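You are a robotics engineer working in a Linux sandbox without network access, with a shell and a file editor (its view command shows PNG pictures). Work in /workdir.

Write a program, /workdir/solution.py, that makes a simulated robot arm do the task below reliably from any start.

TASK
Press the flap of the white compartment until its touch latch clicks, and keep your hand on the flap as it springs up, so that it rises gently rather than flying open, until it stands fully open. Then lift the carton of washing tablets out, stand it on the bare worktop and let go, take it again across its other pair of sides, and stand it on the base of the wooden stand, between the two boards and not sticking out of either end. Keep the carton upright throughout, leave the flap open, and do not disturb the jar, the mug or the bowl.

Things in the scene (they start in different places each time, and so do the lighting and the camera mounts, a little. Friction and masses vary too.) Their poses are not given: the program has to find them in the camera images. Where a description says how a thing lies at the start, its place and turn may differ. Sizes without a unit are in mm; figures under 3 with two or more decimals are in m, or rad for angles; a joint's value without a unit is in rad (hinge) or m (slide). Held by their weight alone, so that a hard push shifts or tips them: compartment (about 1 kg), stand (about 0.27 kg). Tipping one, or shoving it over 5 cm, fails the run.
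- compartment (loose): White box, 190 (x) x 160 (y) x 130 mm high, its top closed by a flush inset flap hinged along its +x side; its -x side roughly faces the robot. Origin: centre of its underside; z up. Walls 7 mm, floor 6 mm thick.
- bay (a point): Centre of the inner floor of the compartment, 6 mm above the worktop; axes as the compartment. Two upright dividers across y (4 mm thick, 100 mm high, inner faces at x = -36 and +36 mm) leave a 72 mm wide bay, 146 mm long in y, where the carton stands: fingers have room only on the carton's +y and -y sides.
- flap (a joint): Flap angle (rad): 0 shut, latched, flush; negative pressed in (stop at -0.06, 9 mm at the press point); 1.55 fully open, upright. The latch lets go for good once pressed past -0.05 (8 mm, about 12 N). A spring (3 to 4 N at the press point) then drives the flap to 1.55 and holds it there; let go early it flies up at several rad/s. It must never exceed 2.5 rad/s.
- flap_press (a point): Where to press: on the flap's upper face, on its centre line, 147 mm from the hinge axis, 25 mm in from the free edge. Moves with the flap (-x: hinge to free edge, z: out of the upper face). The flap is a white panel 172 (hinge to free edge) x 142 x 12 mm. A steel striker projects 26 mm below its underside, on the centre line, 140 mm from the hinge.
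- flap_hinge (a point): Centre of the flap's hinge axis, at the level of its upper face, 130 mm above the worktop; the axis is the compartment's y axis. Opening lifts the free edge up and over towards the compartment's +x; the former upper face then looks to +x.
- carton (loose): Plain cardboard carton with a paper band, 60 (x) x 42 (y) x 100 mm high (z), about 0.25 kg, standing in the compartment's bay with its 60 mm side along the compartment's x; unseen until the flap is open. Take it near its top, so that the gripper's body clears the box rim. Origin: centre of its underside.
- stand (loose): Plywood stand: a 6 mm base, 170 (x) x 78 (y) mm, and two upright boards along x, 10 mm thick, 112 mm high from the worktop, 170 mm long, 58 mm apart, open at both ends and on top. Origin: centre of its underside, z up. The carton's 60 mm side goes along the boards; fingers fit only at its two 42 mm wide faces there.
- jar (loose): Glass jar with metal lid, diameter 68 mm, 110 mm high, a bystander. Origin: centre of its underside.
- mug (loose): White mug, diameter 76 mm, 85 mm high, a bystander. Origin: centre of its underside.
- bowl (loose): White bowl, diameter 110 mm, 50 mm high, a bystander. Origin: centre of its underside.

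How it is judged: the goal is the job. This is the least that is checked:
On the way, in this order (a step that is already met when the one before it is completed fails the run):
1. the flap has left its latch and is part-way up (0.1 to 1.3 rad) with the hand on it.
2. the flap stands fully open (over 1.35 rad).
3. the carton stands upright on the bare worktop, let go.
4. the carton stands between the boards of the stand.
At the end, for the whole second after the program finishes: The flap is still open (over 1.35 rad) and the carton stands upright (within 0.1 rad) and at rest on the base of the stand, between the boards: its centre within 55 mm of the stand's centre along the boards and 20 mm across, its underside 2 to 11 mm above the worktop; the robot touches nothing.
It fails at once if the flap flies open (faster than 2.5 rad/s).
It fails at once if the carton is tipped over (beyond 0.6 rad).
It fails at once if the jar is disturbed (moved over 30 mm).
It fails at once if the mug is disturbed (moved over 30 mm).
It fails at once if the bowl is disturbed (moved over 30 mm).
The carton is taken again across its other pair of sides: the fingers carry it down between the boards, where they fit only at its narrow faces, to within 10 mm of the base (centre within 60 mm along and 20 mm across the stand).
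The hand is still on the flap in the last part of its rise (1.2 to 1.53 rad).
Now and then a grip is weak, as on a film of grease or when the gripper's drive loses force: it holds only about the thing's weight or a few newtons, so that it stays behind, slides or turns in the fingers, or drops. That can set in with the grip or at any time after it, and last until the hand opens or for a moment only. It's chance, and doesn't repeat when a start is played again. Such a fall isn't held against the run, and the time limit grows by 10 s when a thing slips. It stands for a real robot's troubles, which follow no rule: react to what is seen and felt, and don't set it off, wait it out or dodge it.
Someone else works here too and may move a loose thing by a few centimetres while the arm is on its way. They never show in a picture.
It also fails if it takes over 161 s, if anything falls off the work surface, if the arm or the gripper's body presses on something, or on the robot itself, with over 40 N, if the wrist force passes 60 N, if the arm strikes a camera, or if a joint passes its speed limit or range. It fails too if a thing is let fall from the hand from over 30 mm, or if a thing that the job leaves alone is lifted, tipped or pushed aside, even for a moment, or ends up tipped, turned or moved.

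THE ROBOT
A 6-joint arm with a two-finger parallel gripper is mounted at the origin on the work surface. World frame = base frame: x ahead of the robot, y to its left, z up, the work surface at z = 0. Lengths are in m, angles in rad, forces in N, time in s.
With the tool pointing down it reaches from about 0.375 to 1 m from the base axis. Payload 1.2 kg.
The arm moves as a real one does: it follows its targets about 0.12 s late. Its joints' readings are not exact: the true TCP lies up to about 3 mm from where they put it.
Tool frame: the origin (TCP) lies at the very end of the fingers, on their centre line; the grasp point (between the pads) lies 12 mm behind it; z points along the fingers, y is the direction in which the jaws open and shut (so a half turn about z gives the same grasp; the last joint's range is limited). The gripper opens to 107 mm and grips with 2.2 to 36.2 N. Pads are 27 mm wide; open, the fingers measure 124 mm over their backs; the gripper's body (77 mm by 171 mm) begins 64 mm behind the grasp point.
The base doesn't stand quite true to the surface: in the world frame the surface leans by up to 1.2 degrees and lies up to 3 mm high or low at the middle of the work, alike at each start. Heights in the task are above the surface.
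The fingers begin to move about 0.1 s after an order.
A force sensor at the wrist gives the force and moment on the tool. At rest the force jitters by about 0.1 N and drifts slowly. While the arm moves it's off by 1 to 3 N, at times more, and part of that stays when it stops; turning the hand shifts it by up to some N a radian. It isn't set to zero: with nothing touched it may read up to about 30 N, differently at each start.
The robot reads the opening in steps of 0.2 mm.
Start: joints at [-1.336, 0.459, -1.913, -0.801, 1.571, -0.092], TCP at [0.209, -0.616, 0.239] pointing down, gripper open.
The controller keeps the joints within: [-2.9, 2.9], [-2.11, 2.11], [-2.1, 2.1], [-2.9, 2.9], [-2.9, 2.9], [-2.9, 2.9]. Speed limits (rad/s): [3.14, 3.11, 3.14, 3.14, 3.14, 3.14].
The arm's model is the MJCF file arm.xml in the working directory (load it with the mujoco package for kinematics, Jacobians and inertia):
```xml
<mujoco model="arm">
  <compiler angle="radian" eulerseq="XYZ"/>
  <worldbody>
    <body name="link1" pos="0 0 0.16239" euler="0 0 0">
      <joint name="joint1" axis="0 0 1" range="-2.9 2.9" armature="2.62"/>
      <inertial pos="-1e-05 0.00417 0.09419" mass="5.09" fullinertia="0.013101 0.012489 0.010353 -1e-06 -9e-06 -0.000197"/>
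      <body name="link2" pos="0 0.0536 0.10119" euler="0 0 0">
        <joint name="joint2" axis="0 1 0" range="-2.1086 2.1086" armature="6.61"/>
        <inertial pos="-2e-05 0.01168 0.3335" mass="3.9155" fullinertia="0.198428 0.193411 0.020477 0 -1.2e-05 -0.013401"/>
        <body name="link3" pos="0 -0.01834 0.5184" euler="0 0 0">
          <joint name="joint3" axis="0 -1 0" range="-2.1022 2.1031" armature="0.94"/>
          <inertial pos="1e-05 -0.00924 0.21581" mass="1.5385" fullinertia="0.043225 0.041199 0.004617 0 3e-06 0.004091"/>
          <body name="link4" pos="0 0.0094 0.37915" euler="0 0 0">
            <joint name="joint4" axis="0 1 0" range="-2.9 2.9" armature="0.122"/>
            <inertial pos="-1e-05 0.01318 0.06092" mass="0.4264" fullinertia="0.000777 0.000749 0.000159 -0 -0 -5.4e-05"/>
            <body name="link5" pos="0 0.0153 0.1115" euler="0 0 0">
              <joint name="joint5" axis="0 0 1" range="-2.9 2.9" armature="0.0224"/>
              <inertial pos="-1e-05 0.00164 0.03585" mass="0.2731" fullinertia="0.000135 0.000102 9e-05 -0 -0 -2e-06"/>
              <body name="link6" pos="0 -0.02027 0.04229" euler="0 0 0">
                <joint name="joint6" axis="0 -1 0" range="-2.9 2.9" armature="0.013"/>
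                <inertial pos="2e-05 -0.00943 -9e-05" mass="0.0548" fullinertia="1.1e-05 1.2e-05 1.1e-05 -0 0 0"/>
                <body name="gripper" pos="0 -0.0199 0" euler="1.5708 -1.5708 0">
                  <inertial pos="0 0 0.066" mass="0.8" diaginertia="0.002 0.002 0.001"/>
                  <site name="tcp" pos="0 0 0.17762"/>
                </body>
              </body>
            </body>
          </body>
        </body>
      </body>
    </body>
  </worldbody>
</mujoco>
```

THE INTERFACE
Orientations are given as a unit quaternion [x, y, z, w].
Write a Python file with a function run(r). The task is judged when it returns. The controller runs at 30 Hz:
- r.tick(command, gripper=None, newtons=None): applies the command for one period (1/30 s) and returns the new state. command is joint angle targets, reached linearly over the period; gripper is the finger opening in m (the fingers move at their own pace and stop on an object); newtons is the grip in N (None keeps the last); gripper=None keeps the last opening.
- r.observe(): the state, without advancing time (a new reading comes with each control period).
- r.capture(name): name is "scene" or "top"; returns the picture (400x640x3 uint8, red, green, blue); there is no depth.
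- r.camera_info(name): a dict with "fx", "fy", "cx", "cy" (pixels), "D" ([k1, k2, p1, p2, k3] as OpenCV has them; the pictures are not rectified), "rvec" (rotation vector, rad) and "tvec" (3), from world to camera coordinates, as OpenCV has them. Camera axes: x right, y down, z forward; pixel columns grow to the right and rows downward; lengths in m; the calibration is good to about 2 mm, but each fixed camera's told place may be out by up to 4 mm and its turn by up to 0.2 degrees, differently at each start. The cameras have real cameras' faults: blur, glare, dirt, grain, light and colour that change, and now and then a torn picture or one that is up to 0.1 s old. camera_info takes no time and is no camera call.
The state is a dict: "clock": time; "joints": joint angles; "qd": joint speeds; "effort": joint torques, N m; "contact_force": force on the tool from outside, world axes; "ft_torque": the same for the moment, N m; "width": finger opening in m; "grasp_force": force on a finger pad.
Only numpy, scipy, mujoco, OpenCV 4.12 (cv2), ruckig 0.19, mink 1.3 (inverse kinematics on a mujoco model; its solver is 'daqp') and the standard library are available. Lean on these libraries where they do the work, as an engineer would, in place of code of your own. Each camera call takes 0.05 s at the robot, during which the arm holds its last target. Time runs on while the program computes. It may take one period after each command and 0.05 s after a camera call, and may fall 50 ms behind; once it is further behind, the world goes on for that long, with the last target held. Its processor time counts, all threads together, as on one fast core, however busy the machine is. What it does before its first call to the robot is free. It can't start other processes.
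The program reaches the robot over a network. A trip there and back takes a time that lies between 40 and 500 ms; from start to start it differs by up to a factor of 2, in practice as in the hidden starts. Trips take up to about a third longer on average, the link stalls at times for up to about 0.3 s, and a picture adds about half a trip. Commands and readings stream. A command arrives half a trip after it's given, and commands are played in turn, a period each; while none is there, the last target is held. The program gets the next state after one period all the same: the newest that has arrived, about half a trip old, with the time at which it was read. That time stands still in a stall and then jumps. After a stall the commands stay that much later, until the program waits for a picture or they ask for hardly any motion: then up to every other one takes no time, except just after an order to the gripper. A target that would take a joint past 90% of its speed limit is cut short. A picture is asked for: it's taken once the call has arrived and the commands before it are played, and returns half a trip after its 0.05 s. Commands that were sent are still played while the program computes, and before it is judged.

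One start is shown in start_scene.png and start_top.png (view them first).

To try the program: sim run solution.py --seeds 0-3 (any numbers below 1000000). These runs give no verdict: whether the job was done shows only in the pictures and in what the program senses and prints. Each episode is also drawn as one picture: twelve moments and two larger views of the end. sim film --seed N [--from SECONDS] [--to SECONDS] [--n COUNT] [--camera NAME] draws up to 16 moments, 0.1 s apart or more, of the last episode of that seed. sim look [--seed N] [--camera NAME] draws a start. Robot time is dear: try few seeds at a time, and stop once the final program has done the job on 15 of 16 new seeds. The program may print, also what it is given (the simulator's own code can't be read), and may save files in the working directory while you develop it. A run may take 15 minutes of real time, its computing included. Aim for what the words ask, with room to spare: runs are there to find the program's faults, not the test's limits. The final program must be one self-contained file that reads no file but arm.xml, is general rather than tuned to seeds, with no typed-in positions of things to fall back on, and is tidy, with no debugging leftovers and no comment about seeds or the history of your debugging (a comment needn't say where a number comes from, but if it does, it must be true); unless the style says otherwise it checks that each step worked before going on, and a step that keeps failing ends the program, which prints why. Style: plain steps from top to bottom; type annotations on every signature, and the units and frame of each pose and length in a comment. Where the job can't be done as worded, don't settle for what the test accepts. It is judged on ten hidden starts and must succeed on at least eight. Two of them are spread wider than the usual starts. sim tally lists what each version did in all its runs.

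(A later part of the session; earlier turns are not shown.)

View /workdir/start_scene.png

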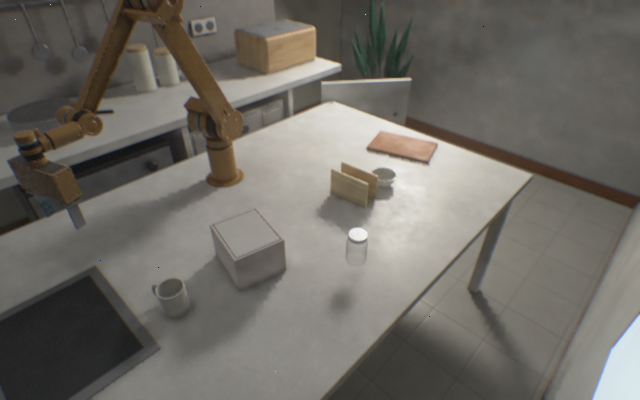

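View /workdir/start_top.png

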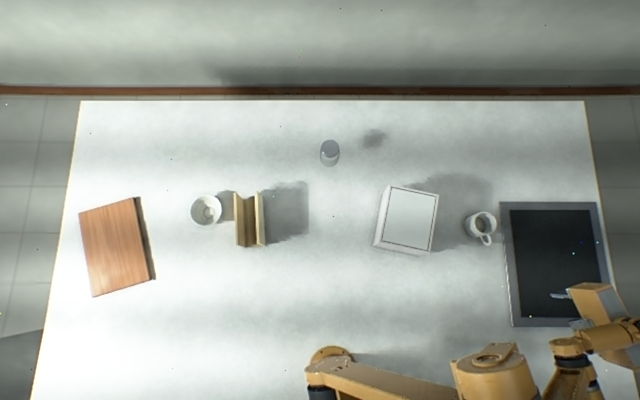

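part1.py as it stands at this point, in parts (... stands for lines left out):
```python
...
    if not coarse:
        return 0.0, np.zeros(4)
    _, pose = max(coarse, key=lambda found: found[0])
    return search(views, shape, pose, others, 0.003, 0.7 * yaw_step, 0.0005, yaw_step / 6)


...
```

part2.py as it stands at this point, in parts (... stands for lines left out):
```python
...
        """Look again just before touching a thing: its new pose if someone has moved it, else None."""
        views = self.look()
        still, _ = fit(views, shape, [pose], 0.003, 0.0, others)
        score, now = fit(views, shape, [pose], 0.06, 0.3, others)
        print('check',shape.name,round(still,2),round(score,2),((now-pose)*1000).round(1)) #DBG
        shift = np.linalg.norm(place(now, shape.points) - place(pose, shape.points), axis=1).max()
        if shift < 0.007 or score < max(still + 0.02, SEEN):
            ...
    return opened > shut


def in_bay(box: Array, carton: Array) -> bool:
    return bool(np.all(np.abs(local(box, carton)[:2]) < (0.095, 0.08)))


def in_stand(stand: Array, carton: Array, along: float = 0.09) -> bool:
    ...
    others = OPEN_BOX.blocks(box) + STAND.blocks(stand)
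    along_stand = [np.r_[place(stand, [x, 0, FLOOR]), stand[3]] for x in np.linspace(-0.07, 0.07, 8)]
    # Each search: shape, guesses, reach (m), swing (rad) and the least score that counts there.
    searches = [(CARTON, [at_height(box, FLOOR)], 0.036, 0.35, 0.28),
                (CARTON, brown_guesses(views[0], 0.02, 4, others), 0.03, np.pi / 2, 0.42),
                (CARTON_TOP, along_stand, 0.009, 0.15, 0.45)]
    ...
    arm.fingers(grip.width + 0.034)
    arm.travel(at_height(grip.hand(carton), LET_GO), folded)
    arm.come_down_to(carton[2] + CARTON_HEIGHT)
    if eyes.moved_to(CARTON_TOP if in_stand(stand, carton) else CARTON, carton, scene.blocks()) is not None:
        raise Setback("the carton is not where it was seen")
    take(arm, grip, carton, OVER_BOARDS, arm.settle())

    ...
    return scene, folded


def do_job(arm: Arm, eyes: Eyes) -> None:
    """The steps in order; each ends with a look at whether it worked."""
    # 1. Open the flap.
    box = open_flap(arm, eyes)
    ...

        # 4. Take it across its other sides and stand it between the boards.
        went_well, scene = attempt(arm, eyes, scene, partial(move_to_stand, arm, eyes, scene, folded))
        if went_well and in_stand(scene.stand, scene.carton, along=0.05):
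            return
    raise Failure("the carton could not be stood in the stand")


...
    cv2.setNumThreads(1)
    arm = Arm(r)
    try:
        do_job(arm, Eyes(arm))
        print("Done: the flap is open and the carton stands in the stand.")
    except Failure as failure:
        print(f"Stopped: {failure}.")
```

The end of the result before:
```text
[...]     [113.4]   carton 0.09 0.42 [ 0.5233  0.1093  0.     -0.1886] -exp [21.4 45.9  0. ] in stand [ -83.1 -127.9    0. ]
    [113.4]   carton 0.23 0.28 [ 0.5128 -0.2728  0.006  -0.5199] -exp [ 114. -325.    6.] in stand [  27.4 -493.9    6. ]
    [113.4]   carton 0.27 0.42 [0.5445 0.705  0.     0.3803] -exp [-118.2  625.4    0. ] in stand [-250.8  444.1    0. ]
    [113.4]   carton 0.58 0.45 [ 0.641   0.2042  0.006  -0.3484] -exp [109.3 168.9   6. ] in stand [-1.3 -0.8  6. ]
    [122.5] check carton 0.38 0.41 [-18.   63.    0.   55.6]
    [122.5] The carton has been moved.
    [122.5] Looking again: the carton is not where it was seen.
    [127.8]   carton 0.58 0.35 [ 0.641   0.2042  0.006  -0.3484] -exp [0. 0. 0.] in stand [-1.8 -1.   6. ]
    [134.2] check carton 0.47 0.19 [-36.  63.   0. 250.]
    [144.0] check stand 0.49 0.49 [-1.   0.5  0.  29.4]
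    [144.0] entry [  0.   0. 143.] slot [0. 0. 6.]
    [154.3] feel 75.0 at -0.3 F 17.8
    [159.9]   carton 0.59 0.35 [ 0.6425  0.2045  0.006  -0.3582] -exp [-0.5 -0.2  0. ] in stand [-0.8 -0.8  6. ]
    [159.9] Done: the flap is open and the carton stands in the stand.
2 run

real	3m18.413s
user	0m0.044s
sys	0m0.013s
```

```bash
cd /workdir; python - <<'E'
s=open('part1.py').read()
s=s.replace("others, 0.003, 0.7 * yaw_step, 0.0005","others, 0.003, min(swing, 0.7 * yaw_step), 0.0005")
open('part1.py','w').write(s)
s=open('part2.py').read()
s=s.replace("0.036, 0.35, 0.28)","0.036, 0.35, 0.31)")
s=s.replace('''        score, now = fit(views, shape, [pose], 0.06, 0.3, others)
''','''        # With the arm in the way a turn is hard to judge, so one is believed only if it fits clearly better.
        slid, turned = (fit(views, shape, [pose], 0.06, swing, others) for swing in (0.0, 0.3))
        score, now = turned if turned[0] > slid[0] + 0.04 else slid
''')
s=s.replace('''    if eyes.moved_to(CARTON_TOP if in_stand(stand, carton) else CARTON, carton, scene.blocks()) is not None:
''','''    moved = eyes.moved_to(STAND, stand) if in_stand(stand, carton) else eyes.moved_to(CARTON, carton, scene.blocks())
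    if moved is not None:
''')
s=s.replace('''def do_job(arm: Arm, eyes: Eyes) -> None:
    """The steps in order; each ends with a look at whether it worked."""''','''def do_job(arm: Arm, eyes: Eyes) -> Scene:
    """The steps in order, each ending with a look at whether it worked; returns the last scene."""''').replace("along=0.05):\n            return\n","along=0.05):\n            return scene\n")
s=s.replace('''        do_job(arm, Eyes(arm))
        print("Done: the flap is open and the carton stands in the stand.")
''','''        scene = do_job(arm, Eyes(arm))
        along, across, _ = 1000 * local(scene.stand, scene.carton)  # mm, in the stand's frame
        print(f"Done: the carton stands {along:.0f} mm along and {across:.0f} mm across from the stand's middle.")
''')
s=s.replace('''def in_bay(box: Array, carton: Array) -> bool:
''','''def in_bay(box: Array, carton: Array) -> bool:
    """Whether the carton's centre is within the compartment's outline."""
''')
open('part2.py','w').write(s)
E
cat part1.py part2.py | grep -v '#DBG' > solution.py; awk 'length>120{print FILENAME": "FNR}' solution.py; wc -l solution.py; cat solution.py | sed -n 1,480p
```

```bash
cd /workdir; sed -n 480,800p solution.py
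```

```text
1005 solution.py
"""Open the touch-latch compartment gently and move its carton, by way of the worktop, into the stand.

Unless a comment says otherwise, lengths are in m, angles in rad, forces in N and times in s, and
everything is in the worktop frame: the robot's base frame, leaned so that the worktop is z = 0.
A thing's pose is [x, y, z, yaw] of the centre of its underside.
A hand pose is [x, y, z, yaw, lean] of the TCP: the fingers point down, the jaws open along the
yawed y axis, and lean turns the hand about that axis (negative tips its body towards -x).
"""
from __future__ import annotations

from collections.abc import Callable, Iterable, Iterator, Sequence
from dataclasses import dataclass
from functools import partial
from typing import Any

import cv2
import mink
import mujoco
import numpy as np
import ruckig
from scipy.spatial.transform import Rotation

Array = np.ndarray
Line = tuple[Array, Array]  # the two ends of a line, m

PERIOD = 1 / 30  # s
CAMERAS = ("top", "scene")

# The worktop frame in the base frame (rad, m), measured by touching the worktop at four places.
WORKTOP_AXES = Rotation.from_rotvec([0.0042, 0.0123, 0.0]).as_matrix()
WORKTOP_ORIGIN = np.array([0.0, 0.0, 0.0042])


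class Failure(Exception):
    """A step that cannot be done; the message says why."""


class Setback(Exception):
    """A step that did not work this time and is worth another look; the message says why."""


# ---------------------------------------------------------------- geometry

def turn(yaw: float, pitch: float = 0.0) -> Array:
    """Rotation matrix for a yaw about z and then a pitch about the new y (rad)."""
    c, s, cp, sp = np.cos(yaw), np.sin(yaw), np.cos(pitch), np.sin(pitch)
    return np.array([[c * cp, -s, c * sp], [s * cp, c, s * sp], [-sp, 0.0, cp]])


def place(pose: Array, points: Array | Sequence[Any]) -> Array:
    """Points (m) from the frame of a thing at `pose` to the worktop frame."""
    return np.asarray(points) @ turn(pose[3]).T + pose[:3]


def local(pose: Array, point: Array) -> Array:
    """A point (m) from the worktop frame to the frame of a thing at `pose`."""
    return (point[:3] - pose[:3]) @ turn(pose[3])


def nearest_yaw(yaw: float, wanted: float) -> float:
    """The yaw, give or take half turns, that is nearest to the wanted one (rad)."""
    return wanted + (yaw - wanted + np.pi / 2) % np.pi - np.pi / 2


def bearing(pose: Array) -> float:
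    """Direction (rad) from the robot's base to a pose."""
    return float(np.arctan2(pose[1], pose[0]))


def at_height(pose: Array, z: float) -> Array:
    """The same pose at height z (m)."""
    return np.r_[pose[:2], z, pose[3:]]


def further_out(pose: Array, distance: float) -> Array:
    """The same pose a distance (m) further from the robot's base."""
    return np.r_[pose[:2] * (1 + distance / np.linalg.norm(pose[:2])), pose[2:]]


@dataclass
class Block:
    """A cuboid: centre (m), half sizes (m) and axes (columns), in the frame of whatever holds it."""
    centre: Array
    half: Array
    axes: Array

    def moved(self, axes: Array, origin: Array) -> Block:
        """The block in the outer frame, given its own frame's axes and origin (m) there."""
        return Block(axes @ self.centre + origin, self.half, axes @ self.axes)

    def edges(self) -> list[Line]:
        signs = np.array([[x, y, z] for x in (-1, 1) for y in (-1, 1) for z in (-1, 1)])
        corners = self.centre + (signs * self.half) @ self.axes.T
        return [(corners[i], corners[i | bit]) for i in range(8) for bit in (1, 2, 4) if not i & bit]

    def distance(self, points: Array) -> Array:
        """Distance (m) of points (m) from the block."""
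        return np.linalg.norm((np.abs((points - self.centre) @ self.axes) - self.half).clip(min=0), axis=-1)

    def hides(self, points: Array, eye: Array) -> Array:
        """Which points (m) have this block between them and the eye (m)."""
        start, ray = (points - self.centre) @ self.axes, (eye - points) @ self.axes + 1e-12
        half = self.half - 0.0002
        a, b = (-half - start) / ray, (half - start) / ray
        return np.minimum(a, b).max(1).clip(min=0) < np.maximum(a, b).min(1).clip(max=1)


def block(x: Sequence[float], y: Sequence[float], z: Sequence[float]) -> Block:
    """A block from its extents in mm."""
    extents = np.array([x, y, z]) / 1000
    return Block(extents.mean(1), np.ptp(extents, axis=1) / 2, np.eye(3))


def rectangle(x: float, y: float, z: float) -> list[Line]:
    """The sides of a level, centred rectangle with half sizes x, y at height z, all in mm."""
    corners = np.array([[x, y, z], [-x, y, z], [-x, -y, z], [x, -y, z]]) / 1000
    return list(zip(corners, np.roll(corners, 1, axis=0)))


class Shape:
    """How a thing looks, in its own frame: solids, and points along its edges and dark seams."""

    def __init__(self, name: str, solids: list[Block], edges: list[Line], seams: Sequence[Line] = (),
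                 brown: bool = False, spacing: float = 0.008) -> None:
        self.name, self.solids, self.brown = name, solids, brown
        points, along, seam = [], [], []
        for k, (a, b) in enumerate([*edges, *seams]):
            length = np.linalg.norm(b - a)
            count = max(1, round(length / spacing))  # spacing in m
            points += [a + (b - a) * (i + 0.5) / count for i in range(count)]
            along += [(b - a) / length] * count
            seam += [k >= len(edges)] * count
        self.points, self.along, self.seam = np.array(points), np.array(along), np.array(seam)

    def blocks(self, pose: Array) -> list[Block]:
        """Its solids in the worktop frame."""
        return [solid.moved(turn(pose[3]), pose[:3]) for solid in self.solids]


# Sizes from the task, each in the thing's own frame: mm in block() and rectangle(), otherwise m.
HINGE = np.array([0.086, 0.0, 0.130])
FLAP_OPEN = 1.55  # rad
RIM = 0.130  # height of the compartment
BOARD_TOP = 0.112  # height of the stand
CARTON_HEIGHT = 0.100
HALF_PAD = 0.0135  # half the width of a finger
FINGER = 0.0085  # thickness of a finger
FLOOR = 0.006  # thickness of the compartment's floor and of the stand's base
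SHELL = block((-95, 95), (-80, 80), (0, 130))
WALLS = [*(block((88 * s, 95 * s), (-80, 80), (0, 130)) for s in (-1, 1)),
         *(block((-95, 95), (73 * s, 80 * s), (0, 130)) for s in (-1, 1)),
         *(block((36 * s, 40 * s), (-73, 73), (0, 106)) for s in (-1, 1))]
FLAP = block((-172, 0), (-71, 71), (-12, 0)).moved(turn(0.0, FLAP_OPEN), HINGE)
BOARDS = [block((-85, 85), (29 * s, 39 * s), (0, 112)) for s in (-1, 1)]
PACK = block((-30, 30), (-21, 21), (0, 100))

SHUT_BOX = Shape("compartment", [SHELL], SHELL.edges(), rectangle(87, 72, 130), spacing=0.012)
OPEN_BOX = Shape("open compartment", [*WALLS, FLAP, block((-95, 95), (-80, 80), (0, 6))],
                 [*SHELL.edges(), *rectangle(88, 73, 130), *FLAP.edges()], spacing=0.012)
STAND = Shape("stand", [*BOARDS, block((-85, 85), (-39, 39), (0, 6))],
              [*BOARDS[0].edges(), *BOARDS[1].edges(), *rectangle(85, 29, 6)], brown=True)
CARTON = Shape("carton", [PACK], PACK.edges(), brown=True, spacing=0.005)
CARTON_TOP = Shape("carton", [PACK], rectangle(30, 21, 100), spacing=0.004)  # all that shows between the boards


# ---------------------------------------------------------------- the arm

FAST = (0.30, 0.8)  # m/s, m/s^2
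LIFT = (0.15, 0.5)
CAREFUL = (0.10, 0.4)
CREEP = 0.004  # m/s, slow enough to stop at a touch in spite of the link's delay
TOUCH = 5.0  # N, well above the force sensor's errors
TRAVEL_HEIGHT = 0.36  # TCP height that clears the open flap
GRIP_FORCE = 13.0  # N; ample for the carton, yet it slides in the fingers before anything is crushed

# The room the arm takes, estimated from pictures: mm in each link's frame.
LINK_BLOCKS = [("link2", block((-45, 45), (-30, 70), (0, 520))),
               ("link3", block((-70, 70), (-80, 130), (-70, 70))),
               ("link3", block((-30, 30), (-50, 10), (0, 380))),
               ("link4", block((-28, 28), (-96, 30), (-28, 28))),
               ("link4", block((-26, 26), (-11, 42), (0, 180))),
               ("gripper", block((-32, 32), (-32, 32), (-70, 25))),
               ("gripper", block((-26, 26), (-89, 89), (10, 105))),
               ("gripper", block((-58, -22), (-25, 25), (40, 100)))]


class Arm:
    """The robot, commanded by hand poses.

    Its wrist has two postures. Stretched, as at the start, an upright hand comes no nearer to the
    base than about 0.62 m. Folded back under the forearm, it reaches no further than about 0.65 m.
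    """

    def __init__(self, robot: Any) -> None:
        self.robot = robot
        self.model = mujoco.MjModel.from_xml_path("arm.xml")
        self.model.jnt_range *= 0.99
        self.data = mujoco.MjData(self.model)
        self.solver = mink.Configuration(self.model)
        self.task = mink.FrameTask("tcp", "site", position_cost=1.0, orientation_cost=0.5)
        self.state = robot.observe()
        self.joints = np.array(self.state["joints"])  # last command, rad
        self.pose = self.hand_pose(self.joints)  # last command
        self.folded = False
        self.parking = bearing(self.pose)  # the start's side, where the arm is out of both cameras' way

    def hand_pose(self, joints: Array) -> Array:
        """The hand pose for joint angles (rad)."""
        self.data.qpos[:] = joints
        mujoco.mj_kinematics(self.model, self.data)
        site = self.data.site("tcp")
        axes = WORKTOP_AXES.T @ site.xmat.reshape(3, 3)
        return np.r_[(site.xpos - WORKTOP_ORIGIN) @ WORKTOP_AXES,
                     np.arctan2(axes[0, 1], -axes[1, 1]), -np.arcsin(axes[2, 0])]

    def solve(self, pose: Array, folded: bool, near: Array | None = None) -> Array | None:
        """Joint angles (rad) for a hand pose in a wrist posture, or None if it is out of reach."""
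        side = -1.0 if folded else 1.0
        axes = WORKTOP_AXES @ turn(pose[3], pose[4]) @ np.diag([side, -side, -1.0])
        self.task.set_target(mink.SE3.from_rotation_and_translation(
            mink.SO3.from_matrix(axes), WORKTOP_AXES @ pose[:3] + WORKTOP_ORIGIN))
        typical = [bearing(pose), 0.75, -1.6, 2.3 if folded else -0.8, side * np.pi / 2, bearing(pose) - pose[3]]
        self.solver.update(np.array(typical) if near is None else near)
        for _ in range(15):
            self.solver.integrate_inplace(mink.solve_ik(self.solver, [self.task], 1.0, "daqp", 1e-5), 1.0)
            if np.abs(self.task.compute_error(self.solver)).max() < 2e-5:
                return self.solver.q.copy()
        return None

    def reaches(self, poses: Iterable[Array], folded: bool) -> bool:
        """Whether all these hand poses can be reached, also 12 mm nearer to or further from the base."""
        return all(self.solve(further_out(pose, spare), folded) is not None
                   for pose in poses for spare in (0.012, -0.012))

    def blocks(self, joints: Array) -> list[Block]:
        """The room that the arm takes at these joint angles (rad), fingers included."""
        self.hand_pose(joints)
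        gap = self.state["width"] * 500  # half the opening, mm
        fingers = [("gripper", block((-16, 16), (s * (gap - 1), s * (gap + 12)), (100, 180))) for s in (-1, 1)]
        return [part.moved(WORKTOP_AXES.T @ self.data.body(link).xmat.reshape(3, 3),
                           (self.data.body(link).xpos - WORKTOP_ORIGIN) @ WORKTOP_AXES)
                for link, part in LINK_BLOCKS + fingers]

    def sensed_pose(self) -> Array:
        return self.hand_pose(self.state["joints"])

    def step(self, pose: Array) -> None:
        """Command a hand pose for one period."""
        joints = self.solve(pose, self.folded, self.joints)
        if joints is None:
            raise Failure(f"the hand cannot reach {pose.round(3)}")
        self.joints, self.pose = joints, np.array(pose)
        self.state = self.robot.tick(self.joints)

    def hold(self, seconds: float) -> list[dict[str, Any]]:
        """Stand still for a time on the robot's clock; returns the states read."""
        states, end = [], self.state["clock"] + seconds
        while self.state["clock"] < end:
            self.state = self.robot.tick(self.joints)
            states.append(self.state)
        return states

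    def settle(self) -> float:
        """Wait until the readings show the arm at rest on its target; returns the upward force (N) there."""
        end = self.state["clock"] + 1.2
        while self.state["clock"] < end and np.abs(self.state["joints"] - self.joints).max() > 0.0005:
            self.state = self.robot.tick(self.joints)
        return float(np.mean([state["contact_force"][2] for state in self.hold(0.15)]))

    def fingers(self, width: float) -> None:
        """Order a finger opening (m) without waiting for it."""
        self.state = self.robot.tick(self.joints, width, GRIP_FORCE)

    def open(self, width: float) -> None:
        """Open the fingers to a width (m) and wait until they are there."""
        self.fingers(width)
        for _ in range(40):
            if abs(self.hold(0.1)[-1]["width"] - width) < 0.002:
                return
        raise Failure("the fingers do not open")

    def close(self) -> float:
        """Shut the fingers and wait until they have stopped; returns their opening (m)."""
        before = self.state["width"]
        self.fingers(0.0)
        for _ in range(20):
            widths = [state["width"] for state in (self.state, *self.hold(0.2))]
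            if widths[-1] < before - 0.002 and np.ptp(widths) < 0.0005:
                break
        return self.state["width"]

    def line(self, pose: Array, pace: tuple[float, float] = FAST) -> None:
        """Move in a straight line to a hand pose."""
        for waypoint in self.path(pose, pace):
            self.step(waypoint)

    def path(self, pose: Array, pace: tuple[float, float]) -> Iterator[Array]:
        """Hand poses, a period apart, on a straight line; a turn of 1 rad counts as 0.2 m."""
        change = pose - self.pose
        length = max(np.linalg.norm(change[:3]), 0.2 * np.abs(change[3:]).max())
        start = self.pose
        return (start + change * share for share in profile(length, *pace))

    def feel(self, level: float, rest: float, depth: float = 0.003) -> bool:
        """Creep down to `depth` below a TCP height (m); True, and eased off, if something is in the way.

        `rest` is the upward force (N) read with nothing touched.
        """
        while True:
            while self.pose[2] > level - depth and self.state["contact_force"][2] - rest < TOUCH:
                self.step(self.pose - [0, 0, CREEP * PERIOD, 0, 0])
            force = self.settle() - rest
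            if force > 0.8 * TOUCH:
                self.line(at_height(self.pose, self.sensed_pose()[2] + 0.0005), CAREFUL)
                return True
            if self.pose[2] <= level - depth:
                return False

    def come_down_to(self, level: float) -> None:
        """Move straight down until the TCP is just above a height (m)."""
        self.line(at_height(self.pose, level + 0.003), CAREFUL)

    def overhead(self, pose: Array, folded: bool) -> Array:
        """The hand pose raised to travel height, and drawn in or out as far as the arm's reach demands."""
        for out in sorted(np.arange(-0.3, 0.2, 0.02), key=abs):
            raised = further_out(at_height(pose, TRAVEL_HEIGHT), out)
            if self.reaches([raised], folded):
                return raised
        raise Failure(f"the hand cannot reach a place above {pose.round(3)}")

    def travel(self, pose: Array, folded: bool) -> None:
        """Rise, swing the empty hand round at travel height, and come down to a hand pose."""
        if self.pose[2] < TRAVEL_HEIGHT - 0.001:
            self.line(self.overhead(self.pose, self.folded))
        goal = self.overhead(pose, folded)
        start, end = self.joints, self.solve(goal, folded)
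        for share in profile(np.abs((end - start) * [1, 1, 1, 0.6, 0.6, 0.6]).max(), 1.2, 2.0):
            self.state = self.robot.tick(start + (end - start) * share)
        self.joints, self.pose, self.folded = end, goal, folded
        self.line(pose)

    def park(self, folded: bool) -> None:
        """Go out of the cameras' way, and only there change to the wrist posture asked for."""
        for posture in (self.folded, folded):
            reach, lean = (0.5, -0.4) if posture else (0.6, 0.0)
            self.travel(np.r_[turn(self.parking) @ [reach, 0, TRAVEL_HEIGHT], self.parking, lean], posture)


def profile(length: float, speed: float, acceleration: float) -> list[float]:
    """The share of a way covered after each period, from rest to rest (all in m or all in rad)."""
    if length < 1e-6:
        return [1.0]
    limits, trajectory = ruckig.InputParameter(1), ruckig.Trajectory(1)
    limits.target_position = [length]
    limits.max_velocity, limits.max_acceleration, limits.max_jerk = [speed], [acceleration], [6 * acceleration]
    ruckig.Ruckig(1).calculate(limits, trajectory)
    times = np.linspace(0, trajectory.duration, int(trajectory.duration / PERIOD) + 2)[1:]
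    return [trajectory.at_time(t)[0][0] / length for t in times]


# ---------------------------------------------------------------- seeing

PLAN_STEP = 0.003  # m per cell of the plan: the worktop within reach, seen from straight above
PLAN = np.stack(np.meshgrid(np.arange(0.2, 1.0, PLAN_STEP), np.arange(-0.72, 0.72, PLAN_STEP), indexing="ij"), -1)


class View:
    """One picture, with its camera and the maps that shapes are matched against."""

    def __init__(self, info: dict[str, Any], picture: Array, hiding: list[Block]) -> None:
        self.info, self.hiding = info, hiding
        axes = cv2.Rodrigues(np.asarray(info["rvec"], float))[0]
        self.axes, self.shift = axes @ WORKTOP_AXES, axes @ WORKTOP_ORIGIN + info["tvec"]  # worktop to camera
        self.eye = -self.axes.T @ self.shift
        self.error = np.zeros(3)  # m; where this camera sees things, less where they are taken to be
        # Dividing by the worktop's own colour takes out the lighting and the white balance.
        small = cv2.medianBlur(cv2.resize(picture, None, fx=0.25, fy=0.25, interpolation=cv2.INTER_AREA), 35)
        light = cv2.resize(cv2.blur(small.astype(np.float32) + 5, (5, 5)), picture.shape[1::-1])
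        colour = cv2.GaussianBlur(picture.astype(np.float32), (0, 0), 0.6) / light
        # Flickering lamps stripe the picture: take out the change that most of a row has in common.
        steps = np.median(np.diff(np.log(cv2.blur(colour.mean(2), (9, 1)) + 0.05), axis=0), axis=1)
        bands = np.r_[0.0, steps.cumsum()].astype("f4")[:, None]
        colour /= np.exp(bands - cv2.GaussianBlur(bands, (0, 0), 40))[..., None]
        self.grey, self.brightness = colour.mean(2), picture.mean(2, dtype=np.float32)
        self.brown = cv2.GaussianBlur(colour[..., 0] - colour[..., 2], (0, 0), 0.8)
        self.slope = np.dstack([cv2.Sobel(channel, -1, *order, scale=1 / 8)
                                for channel in (self.grey, self.brown) for order in ((1, 0), (0, 1))])
        bend = cv2.Laplacian(self.grey, -1, ksize=3, scale=1 / 4)
        self.dark_line = (bend - np.hypot(self.slope[..., 0], self.slope[..., 1])).clip(min=0)

    def project(self, points: Array) -> Array:
        """Pixels of points (m)."""
        x, y, depth = np.moveaxis((points + self.error) @ self.axes.T + self.shift, -1, 0)
        x, y = x / depth, y / depth
        k1, k2, p1, p2, k3 = self.info["D"]
        r2 = x * x + y * y
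        radial = 1 + r2 * (k1 + r2 * (k2 + r2 * k3))
        u = x * radial + 2 * p1 * x * y + p2 * (r2 + 2 * x * x)
        v = y * radial + 2 * p2 * x * y + p1 * (r2 + 2 * y * y)
        return np.stack([u * self.info["fx"] + self.info["cx"], v * self.info["fy"] + self.info["cy"]], -1).astype("f4")

    def plan(self, image: Array, z: float) -> Array:
        """An image-sized map, resampled onto the plan at height z (m)."""
        return cv2.remap(image, self.project(np.dstack([PLAN, np.full(PLAN.shape[:2], z)])), None, cv2.INTER_LINEAR)

    def outline(self, blocks: list[Block]) -> Array:
        """Mask of the pixels that blocks cover."""
        mask = np.zeros(self.grey.shape, np.uint8)
        for part in blocks:
            hull = cv2.convexHull(self.project(np.concatenate(part.edges())))
            cv2.fillConvexPoly(mask, np.round(hull * 16).astype(np.int32), 1, cv2.LINE_8, 4)
        return mask

    def match(self, shape: Shape, pose: Array, shifts: Array, others: Sequence[Block]) -> tuple[Array, float]:
        """Evidence for a shape at `pose` plus each shift (m), and the most there could be."""
        points, solids = place(pose, shape.points), shape.blocks(pose)
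        seen = ~np.any([part.hides(points, self.eye) for part in (*solids, *others, *self.hiding)], axis=0)
        if seen.sum() < 4:
            return np.zeros(len(shifts)), 0.0
        points, seam = points[seen], shape.seam[seen]
        pixels = self.project(points)
        along = self.project(points + 0.01 * shape.along[seen] @ turn(pose[3]).T) - pixels
        weight = np.linalg.norm(along, axis=1) + 1e-6
        tx, ty = along.T / weight
        per_metre = np.stack([self.project(points + 0.02 * axis) - pixels for axis in np.eye(3)]) / 0.02
        shifted = pixels + np.tensordot(shifts.astype("f4"), per_metre, 1)

        slope = cv2.remap(self.slope, shifted, None, cv2.INTER_LINEAR)
        edge = (np.abs(slope[..., 1] * tx - slope[..., 0] * ty) - np.abs(slope[..., 0] * tx + slope[..., 1] * ty))
        if seam.any():
            edge = np.where(seam, cv2.remap(self.dark_line, shifted, None, cv2.INTER_LINEAR), edge)
            weight = np.where(seam, 2 * weight, weight)
        edge = edge.clip(min=0)
        evidence, most = edge / (edge + 0.03) @ weight, weight.sum()
        if shape.brown:  # along its outline, the inner side must be the browner one
            mask, normal = self.outline(solids).astype("f4"), np.stack([-ty, tx], 1)
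            left, right = (cv2.remap(mask, (pixels + side * normal)[None], None, cv2.INTER_NEAREST)[0]
                           for side in (1.5, -1.5))
            rise = (slope[..., 3] * tx - slope[..., 2] * ty) * (left - right)
            evidence = evidence + 2 * rise / (np.abs(rise) + 0.03) @ weight
            most += 2 * np.abs(left - right) @ weight
        return evidence, float(most)


def search(views: Sequence[View], shape: Shape, guess: Array, others: Sequence[Block],
           reach: float, swing: float, step: float, yaw_step: float) -> tuple[float, Array]:
    """Score (0 to 1) and pose of the best match on a grid (m, rad) round a guessed pose."""
    side = step * np.arange(-round(reach / step), round(reach / step) + 1)
    shifts = np.stack(np.meshgrid(side, side, [0.0]), -1).reshape(-1, 3)
    best = (0.0, guess)
    for yaw in yaw_step * np.arange(-round(swing / yaw_step), round(swing / yaw_step) + 1):
        evidence, most = zip(*(view.match(shape, guess + [0, 0, 0, yaw], shifts, others) for view in views))
        scores = sum(evidence) / (sum(most) + 10)
        if scores.max() > best[0]:
            best = (float(scores.max()), guess + np.r_[shifts[scores.argmax()], yaw])
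    return best


def fit(views: Sequence[View], shape: Shape, guesses: Iterable[Array], reach: float, swing: float,
        others: Sequence[Block] = ()) -> tuple[float, Array]:
    """Score and pose of the best match within reach (m) and swing (rad) of any guessed pose."""
    yaw_step = 0.005 / np.abs(shape.points[:, :2]).max()
    coarse = [search(views, shape, guess, others, reach, swing, 0.003, yaw_step) for guess in guesses]
    if not coarse:
        return 0.0, np.zeros(4)
    _, pose = max(coarse, key=lambda found: found[0])
    return search(views, shape, pose, others, 0.003, min(swing, 0.7 * yaw_step), 0.0005, yaw_step / 6)


def peaks(scores: Array, count: int) -> list[tuple[int, ...]]:
    """The plan cells of the highest well-separated maxima."""
    cells = np.argwhere((scores == cv2.dilate(scores, np.ones((31, 31)))) & (scores > 0))
    return sorted(map(tuple, cells), key=lambda cell: -scores[cell])[:count]


def seam_guesses(view: View) -> list[Array]:
    """Poses at which all four sides of the shut flap's seam look dark."""
    lines = view.plan(view.dark_line / (view.dark_line + 0.03), RIM)
    lines = cv2.GaussianBlur(lines, (0, 0), 0.8) - cv2.GaussianBlur(lines, (0, 0), 4)
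    lines = cv2.resize(cv2.dilate(lines, np.ones((2, 2))), None, fx=0.5, fy=0.5, interpolation=cv2.INTER_NEAREST)
```

```text
    lines = cv2.resize(cv2.dilate(lines, np.ones((2, 2))), None, fx=0.5, fy=0.5, interpolation=cv2.INTER_NEAREST)
    yaws, scores = np.arange(-np.pi / 2, np.pi / 2, 0.06), []
    for yaw in yaws:
        sides = []
        for side in rectangle(87, 72, 0):
            ends = (np.array(side) @ turn(yaw).T)[:, 1::-1] / (2 * PLAN_STEP) + 20
            kernel = cv2.line(np.zeros((41, 41), "f4"), *np.round(ends * 16).astype(int), 1.0, 1, cv2.LINE_8, 4)
            sides.append(cv2.filter2D(lines, -1, kernel / kernel.sum()))
        scores.append(np.min(sides, axis=0) + np.mean(sides, axis=0))
    best = np.argmax(scores, axis=0)
    return [np.r_[PLAN[::2, ::2][cell], 0.0, yaws[best[cell]]] for cell in peaks(np.max(scores, axis=0), 3)]


def brown_guesses(view: View, size: float, count: int, known: Sequence[Block] = ()) -> list[Array]:
    """Poses of the brownest patches of about this radius (m), the arm and known things aside."""
    brown = view.plan(view.brown.clip(0, 0.2) * (1 - view.outline([*view.hiding, *known])), 0.06)
    blobs = cv2.GaussianBlur(brown, (0, 0), size / PLAN_STEP) - cv2.GaussianBlur(brown, (0, 0), 2.5 * size / PLAN_STEP)
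    return [np.r_[PLAN[cell], 0.0, bearing(PLAN[cell])] for cell in peaks(blobs, count)]


def free_room(views: Sequence[View], known: Sequence[Block]) -> Array:
    """For each plan cell, the distance (m) to anything that is not bare worktop."""
    top = views[0]
    slopes = [np.dstack(np.gradient(cv2.GaussianBlur(view.plan(view.grey, 0.0), (0, 0), 1.2))) for view in views]
    steep, steep_in_scene = np.linalg.norm(slopes, axis=3)
    # A shadow's edge lies on the worktop, so both cameras see it in the same place; a thing's does not.
    shadow = ((slopes[0] * slopes[1]).sum(2) > 0.8 * steep * steep_in_scene) & (steep_in_scene > 0.3 * steep)
    marks = (steep > 0.017) & (cv2.blur(shadow.astype("f4") * steep, (5, 5)) < 0.5 * cv2.blur(steep, (5, 5)))
    _, labels, stats, _ = cv2.connectedComponentsWithStats(marks.astype(np.uint8))
    marks &= stats[labels, cv2.CC_STAT_AREA] > 30  # smaller marks are grain and dead pixels
    # An edge up to 0.11 m high stands nearer to the camera than it seems to in the plan.
    spots = PLAN[marks]
    for z in (0.04, 0.08, 0.11):
        cells = (spots + (top.eye[:2] - spots) * z / top.eye[2] - PLAN[0, 0]) / PLAN_STEP
        marks[tuple(cells.round().astype(int).T)] = True
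    brightness = top.plan(top.brightness, 0.0)
    marks |= (brightness < 0.3 * np.median(brightness)) | (top.plan(top.brown, 0.0) > 0.2)
    marks |= top.plan(top.outline([*top.hiding, *known]), 0.0) > 0
    return PLAN_STEP * cv2.distanceTransform((~marks).astype(np.uint8), cv2.DIST_L2, 5)


class Eyes:
    """The two cameras, kept in agreement with each other."""

    def __init__(self, arm: Arm) -> None:
        self.arm = arm
        self.errors = np.zeros((2, 3))  # m; each camera's View.error

    def look(self) -> list[View]:
        """Fresh views from the top and the scene camera."""
        robot, views = self.arm.robot, []
        for name, error in zip(CAMERAS, self.errors):
            views.append(View(robot.camera_info(name), robot.capture(name), self.arm.blocks(self.arm.joints)))
            views[-1].error = error
        self.arm.state = robot.observe()
        return views

    def align(self, views: list[View], shape: Shape, pose: Array, others: Sequence[Block] = ()) -> Array:
        """Make both cameras see this thing in one place, between their own two; returns its pose."""
        scores, poses = zip(*(fit([view], shape, [pose], 0.018, 0.05, others) for view in views))
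        if min(scores) > SEEN:
            seen_at = np.array(poses)[:, :3] + self.errors
            pose = np.r_[np.average(seen_at, axis=0, weights=(2, 1)), pose[3]]
            self.errors = seen_at - pose[:3]
            for view, error in zip(views, self.errors):
                view.error = error
        return fit(views, shape, [pose], 0.003, 0.1, others)[1]

    def moved_to(self, shape: Shape, pose: Array, others: Sequence[Block] = ()) -> Array | None:
        """Look again just before touching a thing: its new pose if someone has moved it, else None."""
        views = self.look()
        still, _ = fit(views, shape, [pose], 0.003, 0.0, others)
        # With the arm in the way a turn is hard to judge, so one is believed only if it fits clearly better.
        slid, turned = (fit(views, shape, [pose], 0.06, swing, others) for swing in (0.0, 0.3))
        score, now = turned if turned[0] > slid[0] + 0.04 else slid
        shift = np.linalg.norm(place(now, shape.points) - place(pose, shape.points), axis=1).max()
        if shift < 0.007 or score < max(still + 0.02, SEEN):
            return None
        print(f"The {shape.name} has been moved.")
        return now


# ---------------------------------------------------------------- finding the things

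SEEN = 0.3  # least score at which a shape counts as found
TRIES = 4


@dataclass
class Scene:
    """The things' poses with the flap open, and the room (m) round each plan cell."""
    box: Array
    stand: Array
    carton: Array
    room: Array
    scene_eye: Array  # m; where the scene camera is

    def blocks(self) -> list[Block]:
        return OPEN_BOX.blocks(self.box) + STAND.blocks(self.stand)


def facing(pose: Array) -> Array:
    """The pose of a symmetric thing, with its x axis pointing away from the robot."""
    return np.r_[pose[:3], nearest_yaw(pose[3], bearing(pose))]


def find_shut_box(eyes: Eyes) -> Array:
    """Pose of the compartment while its flap is shut."""
    for _ in range(TRIES):
        views = eyes.look()
        score, box = fit(views[:1], SHUT_BOX, seam_guesses(views[0]), 0.012, 0.08)
        if score > 0.45:
            return facing(eyes.align(views, SHUT_BOX, box))
    raise Failure("the compartment is not to be seen")


def flap_is_open(eyes: Eyes, box: Array) -> bool:
    """Whether the compartment, last seen at this pose, looks more open than shut."""
    views = eyes.look()
    opened, shut = (fit(views, shape, [box], 0.06, 0.25)[0] for shape in (OPEN_BOX, SHUT_BOX))
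    return opened > shut


def in_bay(box: Array, carton: Array) -> bool:
    """Whether the carton's centre is within the compartment's outline."""
    return bool(np.all(np.abs(local(box, carton)[:2]) < (0.095, 0.08)))


def in_stand(stand: Array, carton: Array, along: float = 0.09) -> bool:
    """Whether the carton's centre is between the boards, within `along` (m) of their middle."""
    return bool(np.all(np.abs(local(stand, carton)[:2]) < (along, 0.02)))


def find_carton(views: list[View], box: Array, stand: Array, expected: Array) -> Array | None:
    """Pose of the upright carton: where it is expected, or else wherever it may have fallen."""
    others = OPEN_BOX.blocks(box) + STAND.blocks(stand)
    along_stand = [np.r_[place(stand, [x, 0, FLOOR]), stand[3]] for x in np.linspace(-0.07, 0.07, 8)]
    # Each search: shape, guesses, reach (m), swing (rad) and the least score that counts there.
    searches = [(CARTON, [at_height(box, FLOOR)], 0.036, 0.35, 0.31),
                (CARTON, brown_guesses(views[0], 0.02, 4, others), 0.03, np.pi / 2, 0.42),
                (CARTON_TOP, along_stand, 0.009, 0.15, 0.45)]
    if in_stand(stand, expected):
        searches.insert(0, (CARTON_TOP, [expected], 0.006, 0.1, 0.35))
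    elif not in_bay(box, expected):
        searches.insert(0, (CARTON, [at_height(expected, 0.0)], 0.048, 0.35, 0.42))
    for shape, guesses, reach, swing, least in searches:
        score, carton = fit(views, shape, guesses, reach, swing, others)
        if score > least:
            return facing(carton)
    return None


def find_stand(views: list[View], box: Array, last_seen: Array | None) -> Array | None:
    """Pose of the stand: near where it was last seen, or else at one of the brown patches."""
    others = OPEN_BOX.blocks(box)
    score, stand = fit(views, STAND, [] if last_seen is None else [last_seen], 0.06, 0.3, others)
    if score < 0.4:
        _, guess = fit(views[:1], STAND, brown_guesses(views[0], 0.035, 5, others), 0.024, np.pi / 2)
        score, stand = fit(views, STAND, [guess], 0.015, 0.1, others)
    return facing(stand) if score > 0.35 else None


def survey(eyes: Eyes, last_box: Array, last_stand: Array | None, expected_carton: Array) -> Scene:
    """With the arm parked, find the things again, starting from their last known poses."""
    for _ in range(TRIES):
        views = eyes.look()
        score, box = fit(views, OPEN_BOX, [last_box], 0.06, 0.3)
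        if score < SEEN:
            missing = "open compartment"
        elif (stand := find_stand(views, box, last_stand)) is None:
            missing = "stand"
        elif (carton := find_carton(views, box, stand, expected_carton)) is None:
            missing = "upright carton"
        else:
            break
    else:
        raise Failure(f"the {missing} is not to be seen")
    others = OPEN_BOX.blocks(box) + STAND.blocks(stand)
    if carton[2] == 0.0:  # on the worktop, it ties the cameras together close to the stand
        carton = eyes.align(views, CARTON, carton, others)
        _, stand = fit(views, STAND, [stand], 0.012, 0.05, OPEN_BOX.blocks(box))
        # From above, the boards' faces are easily mistaken for their tops; the side view has the last word.
        score, refined = fit(views[1:], STAND, [stand], 0.0, 0.0, OPEN_BOX.blocks(box) + CARTON.blocks(carton))
        stand = refined if score > 0.4 else stand
    return Scene(box, stand, carton, free_room(views, others), views[1].eye)


# ---------------------------------------------------------------- the flap

def on_flap(box: Array, angle: float, attitude: tuple[float, float]) -> Array:
    """Hand pose with the shut fingertips on the flap's upper face, for a flap angle and a hand yaw and lean (rad).

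    The tips creep towards the hinge as the flap rises, so that their friction steadies the box.
    """
    from_hinge = 0.152 - 0.012 * angle / FLAP_OPEN  # m
    normal = turn(box[3], angle)[:, 2]
    tip_corner = np.abs(normal @ turn(*attitude))[:2] @ [HALF_PAD, FINGER]  # m, along the normal
    return np.r_[place(box, HINGE + turn(0.0, angle) @ [-from_hinge, 0.0, tip_corner]), attitude]


def flap_attitude(arm: Arm, box: Array) -> tuple[float, float]:
    """Hand yaw and lean (rad) that reach the flap's whole swing: the nearer the box, the more lean it takes."""
    for twist, most_lean in ((0.0, 0.8), (0.25, 0.9), (0.5, 1.1)):
        yaw = np.clip(bearing(box), box[3] - twist, box[3] + twist)
        for lean in np.arange(0.3, most_lean + 0.01, 0.05):
            if arm.reaches([on_flap(box, angle, (yaw, lean)) for angle in (-0.1, FLAP_OPEN + 0.2)], folded=False):
                return yaw, lean
    raise Failure("the flap is out of reach")


def press_latch(arm: Arm, touching: Array, rest: float) -> bool:
    """Press on from the hand pose `touching`; True once the flap is felt on its lower stop."""
    while arm.pose[2] > touching[2] - 0.018:
        depth, force = touching[2] - arm.sensed_pose()[2], arm.state["contact_force"][2] - rest
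        if force > (15.0 if depth > 0.008 else 22.0):
            break
        arm.step(arm.pose - [0, 0, 0.003 * PERIOD, 0, 0])
    force = arm.settle() - rest
    return force > 10.0


def open_flap(arm: Arm, eyes: Eyes) -> Array:
    """Unlatch the flap and let it rise under the fingertips; returns the compartment's pose."""
    arm.fingers(0.0)
    for _ in range(TRIES):
        box = find_shut_box(eyes)
        attitude = flap_attitude(arm, box)
        touching = on_flap(box, 0.0, attitude)
        arm.travel(at_height(touching, touching[2] + 0.008), folded=False)
        rest = arm.settle()
        arm.line(touching, (0.01, 0.1))
        if eyes.moved_to(SHUT_BOX, box) is None and press_latch(arm, touching, rest):
            arm.line(touching, (0.03, 0.2))
            for share in profile(FLAP_OPEN, 0.45, 0.8):
                arm.step(on_flap(box, share * FLAP_OPEN, attitude))
            arm.line(arm.pose + np.r_[turn(box[3]) @ [0.03, 0, 0], 0, 0], (0.03, 0.2))
            if flap_is_open(eyes, box):
                return box
        arm.park(folded=False)
    raise Failure("the flap does not open")


# ---------------------------------------------------------------- the carton

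@dataclass
class Grip:
    """A way to hold the carton."""
    tcp: Array  # m, from the centre of the carton's underside, along axes yawed with the hand
    yaw: float  # of the hand against the carton
    lean: float
    width: float  # of the carton between the pads

    def hand(self, carton: Array) -> Array:
        """Hand pose for a carton pose."""
        yaw = carton[3] + self.yaw
        return np.r_[carton[:3] + turn(yaw) @ self.tcp, yaw, self.lean]

    @property
    def tips(self) -> float:
        """How far (m) the fingertips' lowest corners lie below the TCP."""
        return HALF_PAD * abs(np.sin(self.lean))

    @property
    def overlap(self) -> float:
        """How far (m) the fingertips reach down the carton."""
        return CARTON_HEIGHT - self.tcp[2] + self.tips


def wide_faces(lean_back: float) -> Grip:
    """The grip across the wide faces, leaning back (rad) and high enough for the body to clear the rim."""
    body = 0.076 * np.cos(lean_back) - 0.023 * np.sin(lean_back)  # its lowest edge above the TCP
    height = max(0.075, RIM + 0.005 - body - FLOOR)
    return Grip(np.array([0.011 * np.sin(lean_back), 0.0, height]), 0.0, -lean_back, 0.042)


NARROW_FACES = Grip(np.array([0.0, 0.0, 0.069]), np.pi / 2, 0.0, 0.060)
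OVER_RIM = RIM + 0.031  # heights of the carton's underside, with room for it to slide in the fingers
OVER_BOARDS = BOARD_TOP + 0.031
LET_GO = BOARD_TOP + 0.018  # TCP height at which the fingers are clear of the carton and the boards
ASIDES = (0.0, 0.006, -0.006)  # m across the stand, tried in turn if the carton meets a board


def can_carry(arm: Arm, grip: Grip, way: Sequence[Array], folded: bool, box: Array, margin: float = 0.03) -> bool:
    """Whether the carton can go straight from pose to pose, the arm staying a margin (m) from the flap."""
    flap = np.concatenate([np.linspace(a, b, 14) for a, b in FLAP.moved(turn(box[3]), box[:3]).edges()])
    poses = list(way)
    for a, b in zip(way, way[1:]):
        poses += list(np.linspace(a, b, 2 + int(np.linalg.norm(b[:2] - a[:2]) / 0.05))[1:-1])
    for hand in map(grip.hand, poses):
        joints = arm.solve(hand, folded)
        if (joints is None or not arm.reaches([hand], folded)
                or min(part.distance(flap).min() for part in arm.blocks(joints)) < margin):
            return False
    return True


def way_into_stand(arm: Arm, stand: Array, carton_yaw: float, folded: bool, box: Array) -> tuple[Array, Array] | None:
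    """The carton's poses above the boards and on the base, each as near their middle as can be reached.

    The folded wrist reaches further lower down, so the carton may go in at the near end and move along.
    """
    def nearest(low: float, high: float, furthest: float) -> Array | None:
        """The pose at height `low` nearest the middle from which the hand can rise to `high` (all m)."""
        for along in sorted(np.arange(-furthest, furthest + 0.001, 0.01), key=abs):
            pose = np.r_[place(stand, [along, 0.0, low]), nearest_yaw(stand[3], carton_yaw)]
            if can_carry(arm, NARROW_FACES, [at_height(pose, high), pose], folded, box, margin=0.012):
                return pose
        return None

    entry, slot = nearest(BOARD_TOP, OVER_BOARDS, 0.07), nearest(FLOOR, LET_GO - NARROW_FACES.tcp[2], 0.03)
    return None if entry is None or slot is None else (at_height(entry, OVER_BOARDS), slot)


def can_take_to(arm: Arm, carton: Array, entry: Array, folded: bool, box: Array) -> bool:
    """Whether the carton can be lifted by its narrow faces and carried to a pose above the stand."""
    return can_carry(arm, NARROW_FACES, [carton, at_height(carton, OVER_BOARDS), entry], folded, box)


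def posture_to_stand(arm: Arm, scene: Scene) -> bool | None:
    """Whether to fold the wrist to take the carton from where it is into the stand; None if neither will do."""
    for folded in (True, False):
```

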